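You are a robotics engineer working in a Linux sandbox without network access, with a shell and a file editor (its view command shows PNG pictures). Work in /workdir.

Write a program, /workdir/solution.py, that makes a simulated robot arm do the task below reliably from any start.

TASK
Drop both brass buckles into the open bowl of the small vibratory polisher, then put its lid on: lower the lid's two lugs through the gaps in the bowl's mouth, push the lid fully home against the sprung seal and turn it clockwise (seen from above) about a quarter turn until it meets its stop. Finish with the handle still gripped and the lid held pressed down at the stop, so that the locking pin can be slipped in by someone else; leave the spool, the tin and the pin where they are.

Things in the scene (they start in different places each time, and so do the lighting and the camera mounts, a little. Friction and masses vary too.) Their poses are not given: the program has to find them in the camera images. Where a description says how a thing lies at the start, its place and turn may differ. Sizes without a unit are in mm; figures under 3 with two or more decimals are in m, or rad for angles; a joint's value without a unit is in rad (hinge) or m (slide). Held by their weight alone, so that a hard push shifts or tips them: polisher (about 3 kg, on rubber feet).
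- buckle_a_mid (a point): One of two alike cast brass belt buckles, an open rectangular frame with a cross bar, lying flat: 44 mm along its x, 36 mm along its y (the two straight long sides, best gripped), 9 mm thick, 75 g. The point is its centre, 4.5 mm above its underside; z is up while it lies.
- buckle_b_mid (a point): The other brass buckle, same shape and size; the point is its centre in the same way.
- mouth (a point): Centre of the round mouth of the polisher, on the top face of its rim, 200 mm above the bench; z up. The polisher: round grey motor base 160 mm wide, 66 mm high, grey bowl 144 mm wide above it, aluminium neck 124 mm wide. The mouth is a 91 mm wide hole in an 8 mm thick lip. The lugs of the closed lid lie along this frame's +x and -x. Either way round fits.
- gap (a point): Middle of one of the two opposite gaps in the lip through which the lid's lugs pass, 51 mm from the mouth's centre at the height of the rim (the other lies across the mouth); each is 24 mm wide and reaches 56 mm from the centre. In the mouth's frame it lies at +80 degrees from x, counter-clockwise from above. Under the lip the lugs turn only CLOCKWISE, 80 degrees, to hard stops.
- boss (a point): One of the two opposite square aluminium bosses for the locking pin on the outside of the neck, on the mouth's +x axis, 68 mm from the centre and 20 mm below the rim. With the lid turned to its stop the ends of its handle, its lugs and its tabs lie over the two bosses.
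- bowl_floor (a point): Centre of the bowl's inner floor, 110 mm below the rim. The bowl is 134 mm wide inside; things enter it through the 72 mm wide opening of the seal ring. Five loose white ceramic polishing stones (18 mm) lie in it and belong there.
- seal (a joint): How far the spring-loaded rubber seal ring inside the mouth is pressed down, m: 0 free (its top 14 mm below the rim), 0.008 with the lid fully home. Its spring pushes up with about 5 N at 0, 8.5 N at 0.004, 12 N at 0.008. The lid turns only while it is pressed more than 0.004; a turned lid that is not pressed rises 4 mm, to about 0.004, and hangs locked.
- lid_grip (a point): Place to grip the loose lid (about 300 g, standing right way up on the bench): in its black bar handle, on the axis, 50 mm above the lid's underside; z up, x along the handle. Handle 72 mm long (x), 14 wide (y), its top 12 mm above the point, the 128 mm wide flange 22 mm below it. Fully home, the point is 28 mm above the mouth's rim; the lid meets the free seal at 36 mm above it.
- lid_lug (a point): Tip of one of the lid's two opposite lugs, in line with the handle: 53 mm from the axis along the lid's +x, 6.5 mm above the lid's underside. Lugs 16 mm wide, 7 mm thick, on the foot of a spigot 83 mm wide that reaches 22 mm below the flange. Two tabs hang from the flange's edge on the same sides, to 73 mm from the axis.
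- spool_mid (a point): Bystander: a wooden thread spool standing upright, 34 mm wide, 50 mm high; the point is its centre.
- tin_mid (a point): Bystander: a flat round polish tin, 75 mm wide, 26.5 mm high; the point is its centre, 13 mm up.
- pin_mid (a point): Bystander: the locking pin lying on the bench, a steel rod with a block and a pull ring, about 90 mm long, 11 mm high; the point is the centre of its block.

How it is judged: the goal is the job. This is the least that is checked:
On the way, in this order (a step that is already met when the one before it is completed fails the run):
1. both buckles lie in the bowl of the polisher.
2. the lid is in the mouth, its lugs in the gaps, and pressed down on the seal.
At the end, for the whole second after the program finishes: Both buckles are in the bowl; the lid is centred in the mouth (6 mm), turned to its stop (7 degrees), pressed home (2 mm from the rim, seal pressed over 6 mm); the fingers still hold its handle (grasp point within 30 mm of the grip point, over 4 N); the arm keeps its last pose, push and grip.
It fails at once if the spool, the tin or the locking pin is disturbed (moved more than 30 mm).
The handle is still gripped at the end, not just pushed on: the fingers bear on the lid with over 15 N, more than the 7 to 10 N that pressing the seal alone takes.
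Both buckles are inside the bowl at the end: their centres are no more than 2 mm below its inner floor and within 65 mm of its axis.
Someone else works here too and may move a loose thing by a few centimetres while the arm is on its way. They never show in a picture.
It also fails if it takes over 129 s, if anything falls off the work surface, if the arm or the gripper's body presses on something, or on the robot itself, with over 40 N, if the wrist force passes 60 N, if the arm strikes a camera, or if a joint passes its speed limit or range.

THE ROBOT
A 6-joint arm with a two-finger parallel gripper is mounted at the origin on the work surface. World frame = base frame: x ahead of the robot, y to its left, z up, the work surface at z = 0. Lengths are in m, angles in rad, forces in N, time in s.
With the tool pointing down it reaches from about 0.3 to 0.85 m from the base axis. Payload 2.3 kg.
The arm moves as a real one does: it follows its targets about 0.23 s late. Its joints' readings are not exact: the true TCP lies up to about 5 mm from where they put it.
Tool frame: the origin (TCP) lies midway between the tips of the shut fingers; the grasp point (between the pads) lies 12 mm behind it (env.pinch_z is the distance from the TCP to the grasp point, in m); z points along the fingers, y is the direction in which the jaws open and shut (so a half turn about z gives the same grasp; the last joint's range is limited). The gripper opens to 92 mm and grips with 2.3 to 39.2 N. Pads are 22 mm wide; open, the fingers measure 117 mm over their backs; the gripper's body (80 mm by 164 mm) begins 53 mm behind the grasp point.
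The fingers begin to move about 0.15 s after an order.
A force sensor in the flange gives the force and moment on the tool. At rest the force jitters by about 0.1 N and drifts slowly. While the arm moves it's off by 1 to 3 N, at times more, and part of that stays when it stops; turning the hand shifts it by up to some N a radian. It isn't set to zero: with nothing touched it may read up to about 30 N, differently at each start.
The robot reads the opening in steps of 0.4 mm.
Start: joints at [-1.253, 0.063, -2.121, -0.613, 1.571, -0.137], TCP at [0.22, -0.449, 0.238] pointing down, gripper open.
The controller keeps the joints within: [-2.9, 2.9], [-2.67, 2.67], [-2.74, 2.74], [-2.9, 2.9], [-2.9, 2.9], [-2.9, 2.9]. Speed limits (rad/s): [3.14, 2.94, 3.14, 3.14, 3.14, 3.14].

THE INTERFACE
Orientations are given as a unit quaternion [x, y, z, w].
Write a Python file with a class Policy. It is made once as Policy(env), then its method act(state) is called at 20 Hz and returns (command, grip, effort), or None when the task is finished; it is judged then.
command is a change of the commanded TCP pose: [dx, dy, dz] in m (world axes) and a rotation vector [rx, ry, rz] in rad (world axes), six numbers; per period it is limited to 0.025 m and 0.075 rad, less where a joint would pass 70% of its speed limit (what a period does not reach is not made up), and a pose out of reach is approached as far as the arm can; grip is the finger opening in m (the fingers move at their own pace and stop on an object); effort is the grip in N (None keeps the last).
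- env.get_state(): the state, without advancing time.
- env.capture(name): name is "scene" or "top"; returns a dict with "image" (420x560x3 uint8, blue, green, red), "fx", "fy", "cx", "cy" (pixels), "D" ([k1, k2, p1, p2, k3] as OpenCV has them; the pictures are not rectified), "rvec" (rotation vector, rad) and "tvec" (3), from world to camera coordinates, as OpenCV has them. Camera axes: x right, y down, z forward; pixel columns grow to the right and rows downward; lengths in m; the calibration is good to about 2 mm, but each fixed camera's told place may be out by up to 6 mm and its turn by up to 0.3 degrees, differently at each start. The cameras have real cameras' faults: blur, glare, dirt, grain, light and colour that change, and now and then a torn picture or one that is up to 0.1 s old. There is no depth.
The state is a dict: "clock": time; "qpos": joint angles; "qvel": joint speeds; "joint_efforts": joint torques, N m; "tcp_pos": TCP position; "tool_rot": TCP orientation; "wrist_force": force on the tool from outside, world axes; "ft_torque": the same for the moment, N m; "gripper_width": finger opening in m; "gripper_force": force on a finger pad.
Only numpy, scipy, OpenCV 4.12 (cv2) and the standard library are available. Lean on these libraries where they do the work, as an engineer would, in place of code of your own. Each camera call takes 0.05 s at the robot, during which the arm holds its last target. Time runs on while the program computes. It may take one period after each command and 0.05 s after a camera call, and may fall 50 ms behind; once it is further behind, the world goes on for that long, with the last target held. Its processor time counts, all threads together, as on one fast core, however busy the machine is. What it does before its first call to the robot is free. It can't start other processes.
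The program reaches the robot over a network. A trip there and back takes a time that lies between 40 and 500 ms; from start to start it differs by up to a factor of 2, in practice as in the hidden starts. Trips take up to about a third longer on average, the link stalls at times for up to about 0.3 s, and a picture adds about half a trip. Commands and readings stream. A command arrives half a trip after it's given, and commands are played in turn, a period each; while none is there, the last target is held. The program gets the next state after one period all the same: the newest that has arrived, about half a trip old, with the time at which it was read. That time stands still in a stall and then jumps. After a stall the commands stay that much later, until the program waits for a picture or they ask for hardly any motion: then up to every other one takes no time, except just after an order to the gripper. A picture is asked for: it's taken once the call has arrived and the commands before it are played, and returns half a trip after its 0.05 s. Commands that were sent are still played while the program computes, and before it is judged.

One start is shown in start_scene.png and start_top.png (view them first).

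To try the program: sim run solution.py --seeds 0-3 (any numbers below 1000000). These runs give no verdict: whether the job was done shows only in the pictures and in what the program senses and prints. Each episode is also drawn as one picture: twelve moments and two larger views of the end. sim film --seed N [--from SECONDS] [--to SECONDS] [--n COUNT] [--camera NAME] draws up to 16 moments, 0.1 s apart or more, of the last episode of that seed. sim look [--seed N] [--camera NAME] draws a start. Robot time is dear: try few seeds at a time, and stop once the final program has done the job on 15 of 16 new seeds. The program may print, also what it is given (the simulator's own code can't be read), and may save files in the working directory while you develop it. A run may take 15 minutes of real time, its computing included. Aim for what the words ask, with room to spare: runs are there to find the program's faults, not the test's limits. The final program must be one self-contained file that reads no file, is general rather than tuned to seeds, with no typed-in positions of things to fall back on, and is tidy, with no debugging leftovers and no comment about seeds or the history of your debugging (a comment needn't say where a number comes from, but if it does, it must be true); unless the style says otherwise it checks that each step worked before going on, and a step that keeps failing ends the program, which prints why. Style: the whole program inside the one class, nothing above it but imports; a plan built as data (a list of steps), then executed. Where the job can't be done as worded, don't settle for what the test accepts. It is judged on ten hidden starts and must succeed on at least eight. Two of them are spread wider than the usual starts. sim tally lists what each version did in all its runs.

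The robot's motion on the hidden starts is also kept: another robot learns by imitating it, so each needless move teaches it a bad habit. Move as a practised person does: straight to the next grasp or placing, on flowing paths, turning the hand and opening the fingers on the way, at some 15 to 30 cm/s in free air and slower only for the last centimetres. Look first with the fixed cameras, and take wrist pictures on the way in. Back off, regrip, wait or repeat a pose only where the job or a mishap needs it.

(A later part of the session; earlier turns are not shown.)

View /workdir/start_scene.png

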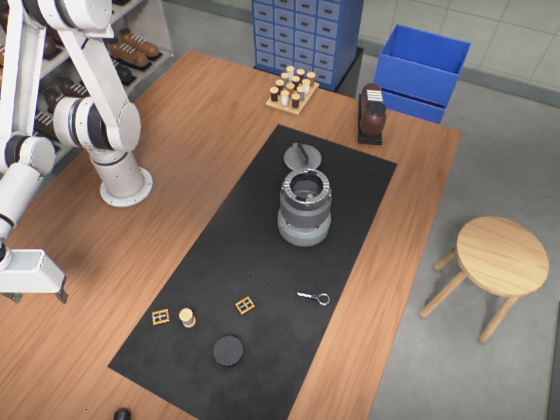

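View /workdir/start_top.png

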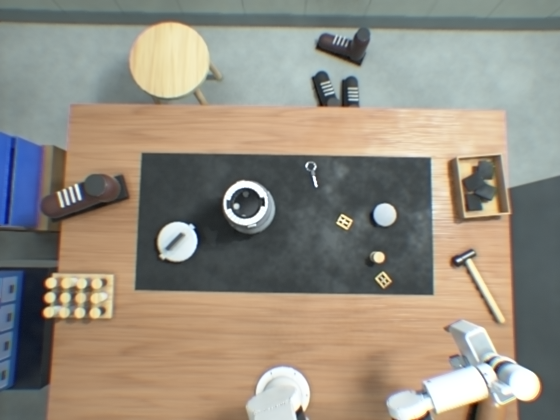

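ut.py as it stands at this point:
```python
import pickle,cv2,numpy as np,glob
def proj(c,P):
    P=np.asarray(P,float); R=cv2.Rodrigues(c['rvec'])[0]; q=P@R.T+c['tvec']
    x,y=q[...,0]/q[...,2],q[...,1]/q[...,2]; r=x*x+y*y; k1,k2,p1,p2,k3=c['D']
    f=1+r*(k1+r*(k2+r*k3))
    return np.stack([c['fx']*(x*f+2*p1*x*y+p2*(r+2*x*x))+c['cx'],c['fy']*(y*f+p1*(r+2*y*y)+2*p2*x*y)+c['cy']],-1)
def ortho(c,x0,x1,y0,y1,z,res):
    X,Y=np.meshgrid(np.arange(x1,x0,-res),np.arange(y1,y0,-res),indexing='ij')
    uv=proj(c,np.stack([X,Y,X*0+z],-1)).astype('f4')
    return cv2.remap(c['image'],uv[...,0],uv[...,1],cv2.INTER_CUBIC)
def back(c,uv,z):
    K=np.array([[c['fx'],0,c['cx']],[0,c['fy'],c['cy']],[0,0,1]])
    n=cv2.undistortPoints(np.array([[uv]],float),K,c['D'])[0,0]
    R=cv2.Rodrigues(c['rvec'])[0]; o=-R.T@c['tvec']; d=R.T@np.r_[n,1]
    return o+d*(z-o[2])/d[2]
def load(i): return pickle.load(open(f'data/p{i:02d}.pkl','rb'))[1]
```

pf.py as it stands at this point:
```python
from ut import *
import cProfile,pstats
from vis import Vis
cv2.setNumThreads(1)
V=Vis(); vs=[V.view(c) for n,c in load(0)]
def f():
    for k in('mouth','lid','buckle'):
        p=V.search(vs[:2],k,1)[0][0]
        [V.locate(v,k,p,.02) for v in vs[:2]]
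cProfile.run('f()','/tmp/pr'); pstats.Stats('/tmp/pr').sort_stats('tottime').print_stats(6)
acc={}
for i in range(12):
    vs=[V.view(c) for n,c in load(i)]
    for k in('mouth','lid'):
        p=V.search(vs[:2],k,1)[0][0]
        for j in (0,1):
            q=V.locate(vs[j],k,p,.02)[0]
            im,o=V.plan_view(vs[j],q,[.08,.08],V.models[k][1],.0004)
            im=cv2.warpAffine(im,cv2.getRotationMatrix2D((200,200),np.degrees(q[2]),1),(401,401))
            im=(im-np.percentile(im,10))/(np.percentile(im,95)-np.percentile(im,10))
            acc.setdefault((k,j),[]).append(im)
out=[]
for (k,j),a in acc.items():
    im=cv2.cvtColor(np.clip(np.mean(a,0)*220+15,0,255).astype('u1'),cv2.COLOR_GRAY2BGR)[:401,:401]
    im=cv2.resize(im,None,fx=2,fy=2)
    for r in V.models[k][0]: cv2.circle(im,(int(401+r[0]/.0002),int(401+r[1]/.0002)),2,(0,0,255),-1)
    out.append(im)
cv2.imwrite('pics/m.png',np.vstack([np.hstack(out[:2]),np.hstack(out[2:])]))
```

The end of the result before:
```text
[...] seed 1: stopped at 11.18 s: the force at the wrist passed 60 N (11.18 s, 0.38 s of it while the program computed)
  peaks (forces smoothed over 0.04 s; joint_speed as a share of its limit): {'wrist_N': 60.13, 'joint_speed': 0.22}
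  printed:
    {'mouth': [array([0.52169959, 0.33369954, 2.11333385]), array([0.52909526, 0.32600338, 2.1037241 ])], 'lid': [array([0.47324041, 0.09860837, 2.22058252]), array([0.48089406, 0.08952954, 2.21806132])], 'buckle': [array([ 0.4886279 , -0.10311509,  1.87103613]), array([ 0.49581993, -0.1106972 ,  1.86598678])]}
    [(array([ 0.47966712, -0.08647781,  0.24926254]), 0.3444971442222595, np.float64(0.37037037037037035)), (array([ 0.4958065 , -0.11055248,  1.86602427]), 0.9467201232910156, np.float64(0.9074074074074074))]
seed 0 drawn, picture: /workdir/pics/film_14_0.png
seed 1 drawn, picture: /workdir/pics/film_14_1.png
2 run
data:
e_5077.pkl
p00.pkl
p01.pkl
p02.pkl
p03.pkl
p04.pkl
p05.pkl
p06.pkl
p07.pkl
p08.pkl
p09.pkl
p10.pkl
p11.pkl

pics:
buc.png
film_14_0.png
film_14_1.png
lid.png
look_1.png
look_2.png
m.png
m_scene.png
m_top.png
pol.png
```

```bash
cd /workdir; cat > le.py <<'E'
from ut import *
np.set_printoptions(precision=2,suppress=True,linewidth=200)
log,pics,info=pickle.load(open('data/e_5077.pkl','rb'))
last=None
for i,(t,p,s) in enumerate(log):
    if t in('touch','up','insert') and (i%2==0) or t in('close','closelid','turn','open') and i%3==0 or i%25==0:
        print(t,'%.2f'%s['clock'],'cmd z %.1f'%(p[2]*1e3),'err',(s['tcp_pos']-p[:3])*1e3,'F',s['wrist_force'],'T',s['ft_torque'],'w %.1f g %.1f'%(s['gripper_width']*1e3,s['gripper_force']))
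t=[]
for n,p,s,c in pics[1:]:
    for x in c:
        u,v=proj(x,p[:3]).astype(int); im=cv2.copyMakeBorder(x['image'],100,100,100,100,0)[v+25:v+175,u+25:u+175]
        im=cv2.resize(im,(390,390),interpolation=cv2.INTER_CUBIC); cv2.putText(im,n,(5,20),0,.7,(0,255,0),2); t.append(im)
while len(t)%4: t.append(t[0]*0)
cv2.imwrite('pics/m.png',np.vstack([np.hstack(t[i:i+4]) for i in range(0,len(t),4)]))
E
python3 le.py
```

View /workdir/pics/m.png

View /workdir/pics/film_14_0.png

```text
go 0.00 cmd z 237.7 err [0. 0. 0.] F [  5.66  10.42 -17.42] T [ 0.33 -0.03  0.09] w 92.0 g 0.0
go 2.28 cmd z 148.0 err [-133.28  -14.86   50.37] F [  4.31  12.19 -17.23] T [0.34 0.04 0.1 ] w 59.8 g 0.0
go 4.44 cmd z 62.6 err [ 0.98 -1.25 53.36] F [  0.44   9.68 -17.28] T [0.23 0.12 0.07] w 59.8 g 0.0
go 5.68 cmd z 12.0 err [ 0.38 -0.68  2.08] F [  0.22   9.82 -17.4 ] T [0.23 0.13 0.07] w 59.8 g 0.0
touch 5.81 cmd z 12.0 err [ 0.38 -0.68  1.72] F [  0.17  10.56 -17.84] T [0.24 0.13 0.07] w 59.8 g 0.0
touch 6.77 cmd z 11.5 err [ 0.15 -0.45  1.27] F [  0.38  10.1  -17.71] T [0.24 0.11 0.07] w 59.8 g 0.0
touch 6.88 cmd z 11.0 err [ 0.14 -0.45  1.77] F [  0.19  10.29 -17.86] T [0.25 0.12 0.08] w 59.8 g 0.0
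touch 6.99 cmd z 10.5 err [ 0.14 -0.45  2.27] F [  0.63  10.41 -17.66] T [0.24 0.12 0.07] w 59.8 g 0.0
touch 7.09 cmd z 10.0 err [ 0.17 -0.49  2.78] F [  0.03  10.56 -17.78] T [0.25 0.12 0.07] w 59.8 g 0.0
touch 7.19 cmd z 9.5 err [ 0.27 -0.57  3.21] F [  0.48  10.53 -17.4 ] T [0.26 0.11 0.07] w 59.8 g 0.0
touch 7.29 cmd z 9.0 err [ 0.23 -0.53  3.26] F [  0.22  10.45 -17.99] T [0.24 0.11 0.07] w 59.8 g 0.0
touch 7.39 cmd z 8.5 err [ 0.16 -0.47  3.18] F [  0.36  10.   -17.44] T [0.23 0.11 0.07] w 59.8 g 0.0
touch 7.49 cmd z 8.0 err [ 0.15 -0.46  3.17] F [  0.57  10.   -17.6 ] T [0.23 0.1  0.06] w 59.8 g 0.0
touch 7.59 cmd z 7.5 err [ 0.16 -0.47  3.2 ] F [  0.76  10.26 -17.78] T [0.25 0.09 0.07] w 59.8 g 0.0
touch 7.68 cmd z 7.0 err [ 0.16 -0.47  3.27] F [  0.51  10.32 -17.57] T [0.25 0.1  0.07] w 59.8 g 0.0
touch 7.79 cmd z 6.5 err [ 0.16 -0.47  3.24] F [  0.89  10.75 -17.98] T [0.26 0.09 0.07] w 59.8 g 0.0
touch 7.88 cmd z 6.0 err [ 0.16 -0.47  3.28] F [  0.64  10.04 -17.26] T [0.25 0.1  0.07] w 59.8 g 0.0
touch 7.99 cmd z 5.5 err [ 0.16 -0.47  3.24] F [  0.39   9.87 -17.59] T [0.24 0.11 0.06] w 59.8 g 0.0
touch 8.06 cmd z 5.0 err [ 0.16 -0.47  3.41] F [  0.83  10.35 -17.62] T [0.25 0.09 0.07] w 59.8 g 0.0
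touch 8.18 cmd z 4.5 err [ 0.16 -0.47  3.28] F [  0.56  10.14 -17.32] T [0.24 0.1  0.07] w 59.8 g 0.0
touch 8.29 cmd z 4.0 err [ 0.16 -0.47  3.24] F [  0.15  10.09 -17.17] T [0.23 0.12 0.07] w 59.8 g 0.0
touch 8.38 cmd z 3.5 err [ 0.16 -0.47  3.33] F [  0.09   9.73 -17.46] T [0.23 0.12 0.07] w 59.8 g 0.0
touch 8.46 cmd z 3.0 err [ 0.16 -0.47  3.41] F [  0.09  10.08 -16.96] T [0.24 0.12 0.07] w 59.8 g 0.0
touch 8.58 cmd z 2.5 err [ 0.16 -0.47  3.28] F [  0.16  10.36 -17.41] T [0.24 0.12 0.07] w 59.8 g 0.0
touch 8.68 cmd z 2.0 err [ 0.16 -0.47  3.29] F [ -0.12   9.94 -17.55] T [0.23 0.12 0.07] w 59.8 g 0.0
touch 8.79 cmd z 1.5 err [ 0.16 -0.47  3.27] F [  0.36  10.03 -17.41] T [0.24 0.12 0.07] w 59.8 g 0.0
touch 8.87 cmd z 1.0 err [ 0.16 -0.47  3.41] F [  0.02  10.22 -17.51] T [0.25 0.11 0.07] w 59.8 g 0.0
touch 8.99 cmd z 0.5 err [ 0.16 -0.47  3.29] F [ -0.09   9.81 -16.96] T [0.23 0.12 0.07] w 59.8 g 0.0
touch 9.03 cmd z 0.2 err [ 0.16 -0.47  3.37] F [ -0.3    9.58 -17.24] T [0.22 0.13 0.07] w 59.8 g 0.0
touch 9.09 cmd z -0.0 err [ 0.16 -0.47  3.29] F [ -0.65   9.71 -17.21] T [0.22 0.14 0.07] w 59.8 g 0.0
touch 9.19 cmd z -0.5 err [ 0.16 -0.47  3.28] F [ -0.21   9.36 -17.08] T [0.24 0.13 0.06] w 59.8 g 0.0
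touch 9.29 cmd z -1.0 err [ 0.16 -0.47  3.28] F [  0.28   9.75 -17.21] T [0.24 0.11 0.07] w 59.8 g 0.0
touch 9.39 cmd z -1.5 err [ 0.16 -0.47  3.28] F [ -0.08  10.31 -17.27] T [0.24 0.12 0.07] w 59.8 g 0.0
touch 9.45 cmd z -2.0 err [ 0.16 -0.47  3.49] F [ -0.03   9.96 -17.44] T [0.23 0.13 0.07] w 59.8 g 0.0
touch 9.57 cmd z -2.5 err [ 0.16 -0.47  3.37] F [  0.07   9.82 -17.55] T [0.23 0.12 0.07] w 59.8 g 0.0
touch 9.69 cmd z -3.0 err [ 0.16 -0.47  3.29] F [  0.21   9.58 -17.42] T [0.21 0.13 0.07] w 59.8 g 0.0
touch 9.78 cmd z -3.5 err [ 0.15 -0.46  3.35] F [ -0.02   9.2  -17.53] T [0.21 0.13 0.06] w 59.8 g 0.0
touch 9.89 cmd z -4.0 err [ 0.16 -0.47  3.38] F [ -0.23   9.18 -17.05] T [0.22 0.12 0.07] w 59.8 g 0.0
touch 9.98 cmd z -4.5 err [ 0.17 -0.48  3.46] F [ -0.03   9.33 -17.04] T [0.21 0.12 0.06] w 59.8 g 0.0
touch 10.09 cmd z -5.0 err [ 0.16 -0.47  3.41] F [ -0.07   9.9  -16.83] T [0.24 0.13 0.07] w 59.8 g 0.0
touch 10.19 cmd z -5.5 err [ 0.16 -0.46  3.4 ] F [  0.5   10.28 -16.88] T [0.23 0.1  0.08] w 59.8 g 0.0
touch 10.29 cmd z -6.0 err [ 0.15 -0.46  3.4 ] F [  0.38   9.43 -17.3 ] T [0.23 0.11 0.07] w 59.8 g 0.0
touch 10.39 cmd z -6.5 err [ 0.24 -0.53  3.61] F [ -4.79  13.81 -10.34] T [1.21 0.98 0.29] w 59.8 g 3.6
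touch 10.47 cmd z -6.8 err [ 0.28 -0.56  3.83] F [-7.52 16.26 -6.27] T [1.75 1.5  0.42] w 59.8 g 5.4
touch 10.59 cmd z -6.8 err [ 0.35 -0.61  3.77] F [-13.71  20.67   1.58] T [2.86 2.55 0.68] w 59.8 g 9.3
touch 10.68 cmd z -6.8 err [ 0.4  -0.65  3.73] F [-18.23  23.72   6.96] T [3.63 3.29 0.85] w 59.8 g 12.0
touch 10.79 cmd z -6.8 err [ 0.45 -0.7   3.68] F [-24.79  28.51  14.81] T [4.74 4.43 1.04] w 60.2 g 16.0
touch 10.88 cmd z -6.8 err [ 0.49 -0.73  3.65] F [-29.3   32.49  20.84] T [5.56 5.26 1.14] w 60.2 g 18.7
touch 10.98 cmd z -6.8 err [ 0.5  -0.74  3.64] F [-30.77  33.91  22.31] T [5.87 5.59 1.19] w 60.2 g 19.7
touch 11.07 cmd z -6.8 err [ 0.51 -0.75  3.64] F [-31.91  34.47  22.82] T [5.97 5.72 1.22] w 60.2 g 20.0
touch 11.18 cmd z -6.8 err [ 0.53 -0.75  3.63] F [-32.66  34.14  23.37] T [5.96 5.91 1.24] w 60.2 g 20.3
up 11.28 cmd z -6.5 err [ 0.53 -0.75  3.38] F [-32.78  34.03  23.41] T [5.98 5.93 1.24] w 60.2 g 20.4
up 11.39 cmd z -6.0 err [ 0.53 -0.75  2.88] F [-32.94  34.12  23.75] T [5.98 5.93 1.25] w 60.2 g 20.4
up 11.48 cmd z -5.5 err [ 0.53 -0.75  2.39] F [-33.    34.33  23.41] T [5.97 5.93 1.24] w 60.2 g 20.4
up 11.54 cmd z -5.3 err [ 0.53 -0.75  2.14] F [-32.97  34.22  23.41] T [5.98 5.93 1.24] w 60.2 g 20.4
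up 11.58 cmd z -5.0 err [ 0.53 -0.75  1.89] F [-32.87  34.09  23.43] T [5.98 5.93 1.24] w 60.2 g 20.4
up 11.68 cmd z -4.5 err [ 0.53 -0.75  1.38] F [-33.08  33.84  23.49] T [5.98 5.93 1.25] w 60.2 g 20.4
up 11.79 cmd z -4.0 err [ 0.53 -0.75  0.88] F [-32.66  34.28  23.  ] T [5.99 5.93 1.25] w 60.2 g 20.4
up 11.88 cmd z -3.5 err [ 0.52 -0.75  0.39] F [-32.18  33.48  21.57] T [5.84 5.79 1.23] w 60.2 g 19.4
up 11.98 cmd z -3.0 err [ 0.6  -0.8  -0.04] F [-20.64  25.68  10.61] T [4.07 3.75 0.96] w 60.2 g 13.9
up 12.08 cmd z -2.5 err [ 0.59 -0.79 -0.5 ] F [-18.32  23.87   5.16] T [3.61 3.34 0.88] w 60.2 g 11.1
up 12.19 cmd z -2.0 err [ 0.53 -0.74 -0.95] F [-12.47  19.75  -2.16] T [2.58 2.36 0.62] w 59.8 g 7.7
up 12.29 cmd z -1.5 err [ 0.49 -0.71 -1.39] F [-7.48 15.97 -8.51] T [1.62 1.41 0.4 ] w 59.8 g 4.4
up 12.38 cmd z -1.0 err [ 0.45 -0.69 -1.83] F [ -3.48  13.21 -13.39] T [0.89 0.73 0.23] w 59.8 g 2.0
up 12.49 cmd z -0.6 err [ 0.36 -0.6  -2.1 ] F [  0.34  10.61 -17.11] T [0.25 0.11 0.07] w 59.8 g 0.0
up 12.57 cmd z 0.1 err [ 0.33 -0.58 -2.44] F [  0.34  10.76 -17.63] T [0.25 0.11 0.08] w 59.8 g 0.0
close 12.68 cmd z 0.2 err [ 0.49 -0.73 -1.56] F [  0.13  10.17 -17.86] T [0.25 0.12 0.07] w 59.8 g 0.0
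close 12.78 cmd z 0.2 err [ 0.64 -0.87 -0.62] F [  0.4   10.62 -17.5 ] T [0.26 0.1  0.07] w 59.8 g 0.0
close 12.83 cmd z 0.2 err [ 0.69 -0.92 -0.28] F [  0.58  10.28 -17.48] T [0.24 0.1  0.07] w 59.8 g 0.0
close 12.98 cmd z 0.2 err [ 0.51 -0.75  0.3 ] F [  0.41   9.8  -17.48] T [0.23 0.11 0.07] w 59.8 g 0.0
close 13.13 cmd z 0.2 err [ 0.3  -0.55  0.71] F [  0.37  10.06 -17.25] T [0.24 0.11 0.06] w 55.7 g 0.0
close 13.29 cmd z 0.2 err [ 0.26 -0.49  0.8 ] F [  0.5   10.13 -17.59] T [0.28 0.07 0.06] w 36.3 g 0.1
close 13.43 cmd z 0.2 err [ 0.22 -0.49  0.8 ] F [ -0.04   9.76 -17.37] T [0.22 0.1  0.07] w 35.5 g 20.0
close 13.57 cmd z 0.2 err [ 0.2  -0.48  0.8 ] F [  0.23   9.49 -17.73] T [0.21 0.1  0.07] w 35.5 g 20.0
close 13.74 cmd z 0.2 err [ 0.18 -0.46  0.8 ] F [  0.51   9.47 -17.16] T [0.19 0.08 0.07] w 35.5 g 20.0
carry 14.03 cmd z 13.0 err [  0.17  -0.44 -11.95] F [  0.21   9.81 -17.31] T [0.2  0.09 0.06] w 35.5 g 20.0
carry 15.29 cmd z 240.0 err [  0.49  -2.26 -48.18] F [  0.34  10.61 -18.68] T [0.23 0.11 0.06] w 35.5 g 20.0
carry 16.52 cmd z 240.0 err [   7.29 -136.63    0.75] F [ -0.09  10.14 -17.91] T [0.2  0.12 0.06] w 35.5 g 20.0
carry 17.77 cmd z 240.0 err [  4.91 -95.96   0.89] F [ -0.11  10.47 -18.71] T [0.25 0.12 0.07] w 35.5 g 20.0
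open 19.85 cmd z 197.0 err [ 0.19 -0.47  0.89] F [  0.33  10.46 -17.91] T [0.25 0.11 0.07] w 35.5 g 20.0
open 19.92 cmd z 197.0 err [ 0.18 -0.47  0.85] F [  0.53  10.42 -17.84] T [0.25 0.11 0.08] w 35.5 g 20.0
open 20.02 cmd z 197.0 err [ 0.17 -0.47  0.82] F [  0.45  10.64 -17.88] T [0.25 0.11 0.08] w 35.5 g 20.0
open 20.12 cmd z 197.0 err [ 0.16 -0.47  0.81] F [  0.25  10.63 -17.68] T [0.25 0.1  0.08] w 35.5 g 20.0
open 20.31 cmd z 197.0 err [ 0.23 -0.46  0.87] F [  0.19  10.75 -17.25] T [0.24 0.11 0.08] w 47.9 g 0.0
open 20.44 cmd z 197.0 err [ 0.23 -0.46  0.87] F [  0.58  10.6  -17.3 ] T [0.24 0.12 0.08] w 49.7 g 0.0
tolid 21.14 cmd z 240.0 err [  2.35 -10.97 -36.04] F [  0.23  10.84 -18.16] T [0.24 0.11 0.07] w 50.1 g 0.0
tolid 22.40 cmd z 240.0 err [ 33.98 -85.16   0.32] F [ -4.88   7.   -17.56] T [0.07 0.18 0.05] w 50.1 g 0.0
tolid 25.75 cmd z 104.1 err [ 0.22 -0.4  16.93] F [ -5.35   3.24 -16.67] T [-0.04  0.16  0.05] w 50.1 g 0.0
closelid 26.92 cmd z 38.5 err [-0.19 -0.7   7.29] F [ -5.32   3.68 -17.98] T [-0.04  0.16  0.04] w 50.1 g 0.0
closelid 26.92 cmd z 38.5 err [-0.19 -0.7   7.29] F [ -5.32   3.68 -17.98] T [-0.04  0.16  0.04] w 50.1 g 0.0
closelid 27.22 cmd z 38.5 err [-0.   -0.56  1.64] F [ -5.1    3.76 -17.7 ] T [-0.02  0.15  0.04] w 50.1 g 0.0
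closelid 27.38 cmd z 38.5 err [ 0.05 -0.52  1.36] F [ -4.86   3.55 -17.72] T [-0.04  0.14  0.04] w 50.1 g 0.0
closelid 27.52 cmd z 38.5 err [-0.09 -0.62  0.88] F [ -4.94   3.82 -17.31] T [-0.02  0.15  0.05] w 49.0 g 0.0
closelid 27.68 cmd z 38.5 err [ 0.01 -0.56  0.79] F [ -5.27   3.95 -17.48] T [-0.03  0.16  0.05] w 32.5 g 0.0
closelid 27.82 cmd z 38.5 err [ 0.18 -0.55  0.84] F [ -4.92   2.71 -17.15] T [-0.15  0.08  0.06] w 14.2 g 0.3
closelid 27.97 cmd z 38.5 err [ 0.14 -0.47  0.83] F [ -6.16   2.95 -16.8 ] T [-0.16  0.2   0.05] w 13.8 g 39.0
closelid 28.09 cmd z 38.5 err [ 0.14 -0.47  0.84] F [ -5.96   3.2  -16.76] T [-0.16  0.2   0.05] w 13.8 g 39.0
carrylid 29.27 cmd z 39.3 err [ 0.21 -0.4   0.05] F [ -6.25   3.29 -15.59] T [-0.17  0.3   0.05] w 13.8 g 39.0
carrylid 30.52 cmd z 269.2 err [  1.99   0.9  -81.26] F [ -5.07   2.8  -19.2 ] T [-0.05  0.13  0.05] w 13.8 g 39.0
carrylid 31.77 cmd z 270.0 err [-14.91  36.35  -0.03] F [ -4.78   2.31 -20.2 ] T [-0.1   0.12  0.04] w 13.8 g 39.0
carrylid 33.92 cmd z 290.0 err [-14.24  35.4   -5.46] F [ -4.75   1.55 -20.31] T [-0.11  0.12  0.05] w 13.8 g 39.0
carrylid 36.02 cmd z 253.0 err [ 0.42 -0.42  2.23] F [ -5.55   1.53 -19.31] T [-0.06  0.12  0.05] w 13.8 g 39.0
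insert 36.12 cmd z 253.0 err [ 0.77 -0.39  2.44] F [ -5.19   1.76 -19.69] T [-0.08  0.12  0.05] w 13.8 g 39.0
insert 37.06 cmd z 252.2 err [ 0.16 -0.48  1.6 ] F [ -5.35   2.33 -20.43] T [-0.06  0.14  0.04] w 13.8 g 39.0
insert 37.15 cmd z 251.4 err [ 0.15 -0.48  2.39] F [ -5.61   1.97 -20.1 ] T [-0.06  0.13  0.04] w 13.8 g 39.0
insert 37.25 cmd z 250.6 err [ 0.15 -0.48  3.19] F [ -5.51   2.1  -20.45] T [-0.07  0.14  0.05] w 13.8 g 39.0
insert 37.38 cmd z 249.8 err [ 0.18 -0.48  3.95] F [ -5.08   1.89 -20.01] T [-0.07  0.13  0.04] w 13.8 g 39.0
insert 37.48 cmd z 249.0 err [ 0.21 -0.47  4.42] F [ -5.06   1.79 -20.21] T [-0.07  0.13  0.05] w 13.8 g 39.0
insert 37.55 cmd z 248.2 err [ 0.17 -0.48  4.74] F [ -5.15   1.57 -20.37] T [-0.07  0.13  0.04] w 13.8 g 39.0
insert 37.65 cmd z 247.4 err [ 0.14 -0.48  4.79] F [ -5.7    1.43 -19.86] T [-0.08  0.14  0.05] w 13.8 g 39.0
insert 37.77 cmd z 246.6 err [ 0.13 -0.48  4.72] F [ -6.04   1.02 -19.97] T [-0.08  0.14  0.05] w 13.8 g 39.0
insert 37.88 cmd z 245.8 err [ 0.14 -0.48  4.72] F [ -5.54   1.61 -19.97] T [-0.08  0.14  0.04] w 13.8 g 39.0
insert 37.96 cmd z 245.0 err [ 0.15 -0.48  4.88] F [ -5.3    1.75 -20.37] T [-0.07  0.14  0.05] w 13.8 g 39.0
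insert 38.06 cmd z 244.2 err [ 0.15 -0.48  4.89] F [ -5.86   2.42 -20.6 ] T [-0.07  0.14  0.05] w 13.8 g 39.0
insert 38.12 cmd z 243.8 err [ 0.15 -0.48  4.76] F [ -5.6    1.01 -20.22] T [-0.09  0.13  0.05] w 13.8 g 39.0
insert 38.17 cmd z 243.4 err [ 0.15 -0.48  4.77] F [ -5.34   1.06 -20.27] T [-0.09  0.13  0.05] w 13.8 g 39.0
insert 38.27 cmd z 242.6 err [ 0.15 -0.48  4.84] F [ -4.61   1.3  -20.61] T [-0.09  0.1   0.04] w 13.8 g 39.0
insert 38.38 cmd z 241.8 err [ 0.15 -0.48  4.78] F [ -4.83   1.3  -20.21] T [-0.08  0.11  0.04] w 13.8 g 39.0
insert 38.47 cmd z 241.0 err [ 0.15 -0.48  4.84] F [ -5.1    1.59 -20.17] T [-0.08  0.12  0.04] w 13.8 g 39.0
insert 38.58 cmd z 240.2 err [ 0.15 -0.48  4.78] F [ -5.11   1.83 -20.14] T [-0.07  0.13  0.04] w 13.8 g 39.0
insert 38.67 cmd z 239.4 err [ 0.15 -0.48  4.78] F [ -5.53   2.58 -20.66] T [-0.04  0.13  0.04] w 13.8 g 39.0
insert 38.77 cmd z 238.6 err [ 0.15 -0.48  4.78] F [ -5.23   1.65 -20.36] T [-0.08  0.12  0.04] w 13.8 g 39.0
insert 38.88 cmd z 237.8 err [ 0.15 -0.48  4.78] F [ -5.31   1.84 -20.39] T [-0.08  0.12  0.05] w 13.8 g 39.0
insert 38.98 cmd z 237.0 err [ 0.15 -0.48  4.78] F [ -5.18   2.38 -20.46] T [-0.06  0.12  0.04] w 13.8 g 39.0
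insert 39.08 cmd z 236.2 err [ 0.15 -0.48  4.78] F [ -5.58   2.59 -20.22] T [-0.04  0.14  0.05] w 13.8 g 39.0
insert 39.17 cmd z 235.4 err [ 0.15 -0.48  4.78] F [ -5.8    2.75 -20.28] T [-0.04  0.15  0.05] w 13.8 g 39.0
insert 39.27 cmd z 234.6 err [ 0.16 -0.48  4.78] F [ -5.62   1.99 -20.33] T [-0.07  0.14  0.04] w 13.8 g 39.0
insert 39.36 cmd z 233.8 err [ 0.15 -0.48  4.92] F [ -5.7    2.73 -20.25] T [-0.05  0.13  0.05] w 13.8 g 39.0
insert 39.44 cmd z 233.0 err [ 0.15 -0.48  5.05] F [ -5.27   1.77 -20.03] T [-0.07  0.13  0.04] w 13.8 g 39.0
insert 39.56 cmd z 232.2 err [ 0.15 -0.48  4.92] F [ -5.2    2.27 -20.4 ] T [-0.05  0.13  0.04] w 13.8 g 39.0
insert 39.67 cmd z 231.4 err [ 0.15 -0.48  4.85] F [ -5.87   1.99 -19.75] T [-0.06  0.15  0.05] w 13.8 g 39.0
insert 39.77 cmd z 230.6 err [ 0.16 -0.48  4.78] F [ -5.7    1.99 -19.56] T [-0.06  0.14  0.05] w 13.8 g 39.0
insert 39.87 cmd z 229.8 err [ 0.16 -0.48  4.85] F [ -5.62   2.26 -19.99] T [-0.05  0.13  0.04] w 13.8 g 39.0
insert 39.98 cmd z 229.0 err [ 0.15 -0.48  4.78] F [ -5.4    1.99 -20.6 ] T [-0.06  0.13  0.04] w 13.8 g 39.0
insert 40.07 cmd z 228.2 err [ 0.16 -0.48  4.85] F [ -5.7    2.01 -21.08] T [-0.07  0.14  0.05] w 13.8 g 39.0
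insert 40.15 cmd z 227.4 err [ 0.15 -0.48  4.98] F [ -5.78   2.03 -20.74] T [-0.07  0.14  0.05] w 13.8 g 39.0
insert 40.27 cmd z 226.6 err [ 0.15 -0.48  4.78] F [ -5.34   1.77 -20.04] T [-0.08  0.13  0.05] w 13.8 g 39.0
insert 40.38 cmd z 225.8 err [ 0.15 -0.48  4.78] F [ -5.49   1.98 -20.17] T [-0.07  0.13  0.04] w 13.8 g 39.0
insert 40.46 cmd z 225.0 err [ 0.16 -0.48  4.92] F [ -5.55   2.59 -19.89] T [-0.05  0.14  0.04] w 13.8 g 39.0
insert 40.57 cmd z 224.2 err [ 0.15 -0.48  4.85] F [ -5.32   2.47 -20.19] T [-0.05  0.13  0.04] w 13.8 g 39.0
insert 40.60 cmd z 223.8 err [ 0.15 -0.48  4.98] F [ -5.23   2.97 -20.27] T [-0.04  0.12  0.04] w 13.8 g 39.0
insert 40.67 cmd z 223.4 err [ 0.16 -0.48  4.85] F [ -5.35   2.6  -19.83] T [-0.04  0.13  0.04] w 13.8 g 39.0
insert 40.77 cmd z 222.6 err [ 0.15 -0.48  4.85] F [ -5.88   2.27 -20.18] T [-0.05  0.14  0.04] w 13.8 g 39.0
insert 40.87 cmd z 221.8 err [ 0.16 -0.48  4.85] F [ -6.17   2.9  -20.2 ] T [-0.05  0.15  0.04] w 13.8 g 39.0
insert 40.96 cmd z 221.0 err [ 0.15 -0.48  4.91] F [ -5.82   1.96 -19.83] T [-0.06  0.16  0.05] w 13.8 g 39.0
insert 41.04 cmd z 220.2 err [ 0.16 -0.48  5.05] F [ -5.94   2.4  -19.76] T [-0.06  0.14  0.04] w 13.8 g 39.0
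insert 41.13 cmd z 219.4 err [ 0.49 -0.43  5.62] F [ -7.58   1.35 -15.48] T [-0.11  0.68  0.09] w 13.8 g 39.0
insert 41.27 cmd z 218.6 err [ 0.58 -0.4   5.56] F [ -7.41   1.31 -14.88] T [-0.1   0.7   0.09] w 13.8 g 39.0
insert 41.38 cmd z 217.8 err [ 0.56 -0.41  5.46] F [ -7.54   1.01 -14.27] T [-0.11  0.66  0.09] w 13.8 g 39.0
insert 41.48 cmd z 217.0 err [ 0.57 -0.41  5.39] F [ -7.31   1.45 -13.57] T [-0.1   0.68  0.08] w 13.8 g 39.0
insert 41.58 cmd z 216.2 err [ 0.56 -0.41  5.37] F [ -7.9    1.4  -13.01] T [-0.09  0.7   0.09] w 13.8 g 39.0
insert 41.64 cmd z 215.4 err [ 0.56 -0.41  5.63] F [ -7.8    1.13 -12.32] T [-0.1   0.69  0.08] w 13.8 g 39.0
insert 41.77 cmd z 214.6 err [ 0.59 -0.41  5.42] F [ -8.22   1.02 -11.52] T [-0.12  0.8   0.08] w 13.8 g 39.0
insert 41.88 cmd z 213.8 err [ 0.63 -0.4   5.51] F [ -8.18   0.95 -10.59] T [-0.13  0.9   0.08] w 13.8 g 39.0
insert 41.98 cmd z 213.0 err [ 0.66 -0.4   5.59] F [ -8.63   0.61 -10.35] T [-0.14  1.01  0.08] w 13.8 g 39.0
insert 42.07 cmd z 212.2 err [ 0.69 -0.39  5.73] F [-9.03  1.04 -9.92] T [-0.17  1.1   0.09] w 13.8 g 39.0
insert 42.17 cmd z 211.4 err [ 0.73 -0.39  5.81] F [-9.49  0.39 -9.34] T [-0.18  1.2   0.08] w 13.8 g 39.0
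insert 42.25 cmd z 210.6 err [ 1.03 -0.36  6.41] F [-13.3   -0.71  -3.56] T [-0.29  2.07  0.09] w 13.8 g 39.1
insert 42.36 cmd z 210.6 err [ 1.47 -0.3   6.35] F [-14.07  -0.86  -0.81] T [-0.19  2.21  0.1 ] w 13.8 g 39.1
insert 42.48 cmd z 210.6 err [ 2.06 -0.19  6.32] F [-14.49  -0.49   3.11] T [-0.17  2.42  0.1 ] w 13.8 g 39.1
insert 42.57 cmd z 210.6 err [ 2.55 -0.11  6.3 ] F [-15.92  -0.43   5.91] T [-0.15  2.61  0.1 ] w 13.8 g 39.2
insert 42.66 cmd z 210.6 err [ 3.01 -0.05  6.27] F [-15.52   0.28   7.76] T [-0.14  2.63  0.06] w 13.8 g 39.2
insert 42.76 cmd z 210.6 err [3.38 0.01 6.26] F [-16.16   0.17   9.45] T [-0.13  2.74  0.07] w 13.8 g 39.2
insert 42.88 cmd z 210.6 err [3.54 0.03 6.25] F [-16.02   0.36  10.5 ] T [-0.12  2.77  0.08] w 13.8 g 39.2
insert 42.98 cmd z 210.6 err [3.58 0.04 6.25] F [-16.4    0.39  10.39] T [-0.11  2.8   0.07] w 13.8 g 39.2
turn 43.88 cmd z 210.6 err [3.6  0.04 6.25] F [-16.45   0.29  10.47] T [-0.11  2.83  0.08] w 13.8 g 39.2
turn 44.12 cmd z 210.6 err [3.6  0.04 6.25] F [-16.55   0.26  10.49] T [-0.12  2.83  0.08] w 13.8 g 39.2
turn 44.27 cmd z 210.6 err [3.6  0.04 6.25] F [-16.56   0.57  10.44] T [-0.11  2.82  0.08] w 13.8 g 39.2
turn 44.42 cmd z 210.6 err [3.7  0.04 6.27] F [-11.78   1.13   6.51] T [-0.12  1.77  0.41] w 13.8 g 39.2
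turn 44.58 cmd z 210.6 err [3.94 0.03 6.28] F [-8.29  0.9   5.93] T [-0.25  1.16  0.47] w 13.8 g 39.2
turn 44.73 cmd z 210.6 err [3.97 0.04 6.28] F [-7.54  1.4   4.88] T [-0.22  1.08  0.48] w 13.8 g 39.2
turn 44.88 cmd z 210.6 err [3.96 0.04 6.28] F [-7.73  2.54  5.05] T [-0.21  1.12  0.48] w 13.8 g 39.1
turn 45.02 cmd z 210.6 err [3.96 0.04 6.28] F [-8.01  2.83  6.29] T [-0.2   1.16  0.48] w 13.8 g 39.1
turn 45.17 cmd z 210.6 err [3.97 0.03 6.28] F [-6.92  3.31  5.27] T [-0.22  0.92  0.46] w 13.8 g 39.1
turn 45.23 cmd z 210.6 err [3.97 0.03 6.29] F [-5.56  3.02  4.77] T [-0.24  0.78  0.45] w 13.8 g 39.1
turn 45.33 cmd z 210.6 err [ 3.98 -0.02  6.29] F [-5.33  4.12  3.9 ] T [-0.28  0.69  0.46] w 13.8 g 39.1
turn 45.48 cmd z 210.6 err [ 3.97 -0.04  6.28] F [-7.43  4.2   5.06] T [-0.31  1.    0.49] w 13.8 g 39.1
turn 45.56 cmd z 210.6 err [ 3.97 -0.03  6.28] F [-7.8   4.25  5.86] T [-0.3   1.13  0.51] w 13.8 g 39.1
turn 45.77 cmd z 210.6 err [ 3.97 -0.04  6.28] F [-7.29  5.53  6.02] T [-0.32  1.17  0.5 ] w 13.8 g 39.1
turn 45.93 cmd z 210.6 err [ 3.98 -0.08  6.29] F [-5.47  6.72  4.74] T [-0.35  0.92  0.48] w 13.8 g 39.1
turn 46.04 cmd z 210.6 err [ 4.   -0.13  6.29] F [-3.72  5.67  4.55] T [-0.4   0.75  0.48] w 13.8 g 39.1
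turn 46.23 cmd z 210.6 err [ 4.08 -0.31  6.29] F [-3.97  6.23  5.05] T [-0.5   0.74  0.5 ] w 13.8 g 39.1
turn 46.38 cmd z 210.6 err [ 4.11 -0.48  6.29] F [-3.34  5.86  4.98] T [-0.61  0.75  0.51] w 13.8 g 39.1
turn 46.48 cmd z 210.6 err [ 4.13 -0.6   6.29] F [-3.41  6.29  4.74] T [-0.7   0.83  0.51] w 13.8 g 39.2
turn 46.52 cmd z 210.6 err [ 4.14 -0.64  6.29] F [-2.77  5.94  4.51] T [-0.73  0.83  0.5 ] w 13.8 g 39.2
turn 46.68 cmd z 210.6 err [ 4.15 -0.8   6.29] F [-3.91  5.33  5.  ] T [-0.85  0.99  0.52] w 13.8 g 39.2
turn 46.83 cmd z 210.6 err [ 4.15 -0.92  6.25] F [-3.48  5.45  4.57] T [-0.85  0.97  0.51] w 13.8 g 39.2
turn 46.95 cmd z 210.6 err [ 4.15 -0.98  6.24] F [-4.39  5.55  4.42] T [-0.96  1.22  0.53] w 13.8 g 39.2
turn 47.12 cmd z 210.6 err [ 4.17 -1.14  6.24] F [-5.22  5.35  6.11] T [-1.08  1.42  0.55] w 13.8 g 39.3
turn 47.27 cmd z 210.6 err [ 4.18 -1.27  6.23] F [-5.4   4.56  6.31] T [-1.18  1.59  0.56] w 13.8 g 39.3
turn 47.43 cmd z 210.6 err [ 4.2  -1.41  6.23] F [-4.88  4.02  6.21] T [-1.29  1.73  0.57] w 13.8 g 39.4
turn 47.58 cmd z 210.6 err [ 4.21 -1.48  6.23] F [-5.26  3.62  6.62] T [-1.34  1.8   0.57] w 13.8 g 39.4
turn 47.72 cmd z 210.6 err [ 4.21 -1.52  6.23] F [-5.78  3.59  7.1 ] T [-1.39  1.86  0.57] w 13.8 g 39.4
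turn 47.88 cmd z 210.6 err [ 4.22 -1.56  6.23] F [-4.98  3.91  7.47] T [-1.4   1.88  0.58] w 13.8 g 39.5
turn 48.02 cmd z 210.6 err [ 4.22 -1.6   6.23] F [-4.52  3.49  7.25] T [-1.43  1.89  0.58] w 13.8 g 39.5
turn 48.17 cmd z 210.6 err [ 4.23 -1.63  6.23] F [-5.51  2.96  7.02] T [-1.46  1.96  0.58] w 13.8 g 39.5
turn 48.33 cmd z 210.6 err [ 4.23 -1.67  6.23] F [-5.46  2.44  7.86] T [-1.5   2.    0.59] w 13.8 g 39.5
turn 48.45 cmd z 210.6 err [ 4.24 -1.69  6.22] F [-5.11  3.03  7.37] T [-1.5   2.01  0.58] w 13.8 g 39.5
turn 48.63 cmd z 210.6 err [ 4.24 -1.74  6.22] F [-5.5   2.4   7.35] T [-1.53  2.06  0.59] w 13.8 g 39.5
turn 48.78 cmd z 210.6 err [ 4.24 -1.76  6.22] F [-5.51  3.09  7.31] T [-1.54  2.06  0.74] w 13.8 g 39.7
turn 48.92 cmd z 210.6 err [ 4.23 -1.76  6.21] F [-5.88  2.62  7.69] T [-1.55  2.11  0.96] w 14.2 g 40.2
turn 48.98 cmd z 210.6 err [ 4.22 -1.76  6.21] F [-5.79  2.51  8.22] T [-1.54  2.11  1.04] w 14.2 g 40.5
turn 49.08 cmd z 210.6 err [ 4.24 -1.79  6.22] F [-5.08  1.92  8.97] T [-1.52  1.88  0.94] w 14.2 g 40.3
turn 49.23 cmd z 210.6 err [ 4.24 -1.79  6.21] F [-5.71  2.75  8.56] T [-1.52  1.89  1.16] w 14.2 g 41.3
turn 49.38 cmd z 210.6 err [ 4.26 -1.85  6.23] F [-4.12  2.1   8.24] T [-1.53  1.66  1.03] w 14.6 g 41.0
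turn 49.52 cmd z 210.6 err [ 4.26 -1.85  6.23] F [-4.58  1.86  7.76] T [-1.54  1.64  1.23] w 14.6 g 42.1
turn 49.67 cmd z 210.6 err [ 4.24 -1.82  6.22] F [-4.12  3.04  7.37] T [-1.33  1.73  1.24] w 14.6 g 42.2
turn 49.82 cmd z 210.6 err [ 4.24 -1.84  6.21] F [-5.93  2.06  9.29] T [-1.49  2.    1.34] w 15.0 g 43.0
turn 49.97 cmd z 210.6 err [ 4.23 -1.83  6.21] F [-5.85  2.3   8.9 ] T [-1.4   1.99  1.32] w 15.0 g 42.9
turn 50.13 cmd z 210.6 err [ 4.23 -1.82  6.21] F [-5.17  3.07  8.56] T [-1.35  2.01  1.33] w 15.0 g 42.9
turn 50.22 cmd z 210.6 err [ 4.24 -1.79  6.22] F [-5.15  3.9   7.85] T [-1.19  1.84  1.26] w 14.6 g 42.4
turn 50.27 cmd z 210.6 err [ 4.23 -1.8   6.21] F [-5.31  3.24  8.38] T [-1.29  1.96  1.32] w 15.0 g 42.8
turn 50.43 cmd z 210.6 err [ 4.23 -1.77  6.22] F [-5.58  3.62  8.24] T [-1.24  1.96  1.31] w 15.0 g 42.8
turn 50.57 cmd z 210.6 err [ 4.23 -1.75  6.22] F [-4.56  4.09  8.  ] T [-1.16  1.89  1.29] w 15.0 g 42.6
turn 50.73 cmd z 210.6 err [ 4.23 -1.73  6.22] F [-4.81  3.79  8.56] T [-1.14  1.9   1.29] w 15.0 g 42.6
turn 50.88 cmd z 210.6 err [ 4.23 -1.72  6.22] F [-5.14  4.48  8.45] T [-1.1   1.91  1.29] w 15.0 g 42.7
turn 51.03 cmd z 210.6 err [ 4.22 -1.71  6.21] F [-5.17  3.88  8.94] T [-1.14  1.97  1.31] w 15.0 g 42.9
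turn 51.17 cmd z 210.6 err [ 4.22 -1.7   6.21] F [-6.2   3.38  8.66] T [-1.22  2.13  1.38] w 15.0 g 43.3
turn 51.33 cmd z 210.6 err [ 4.22 -1.67  6.22] F [-4.39  4.52  8.41] T [-1.06  1.93  1.32] w 15.0 g 42.8
turn 51.45 cmd z 210.6 err [ 4.22 -1.68  6.22] F [-4.77  4.73  8.38] T [-1.07  1.93  1.34] w 15.0 g 43.0
```

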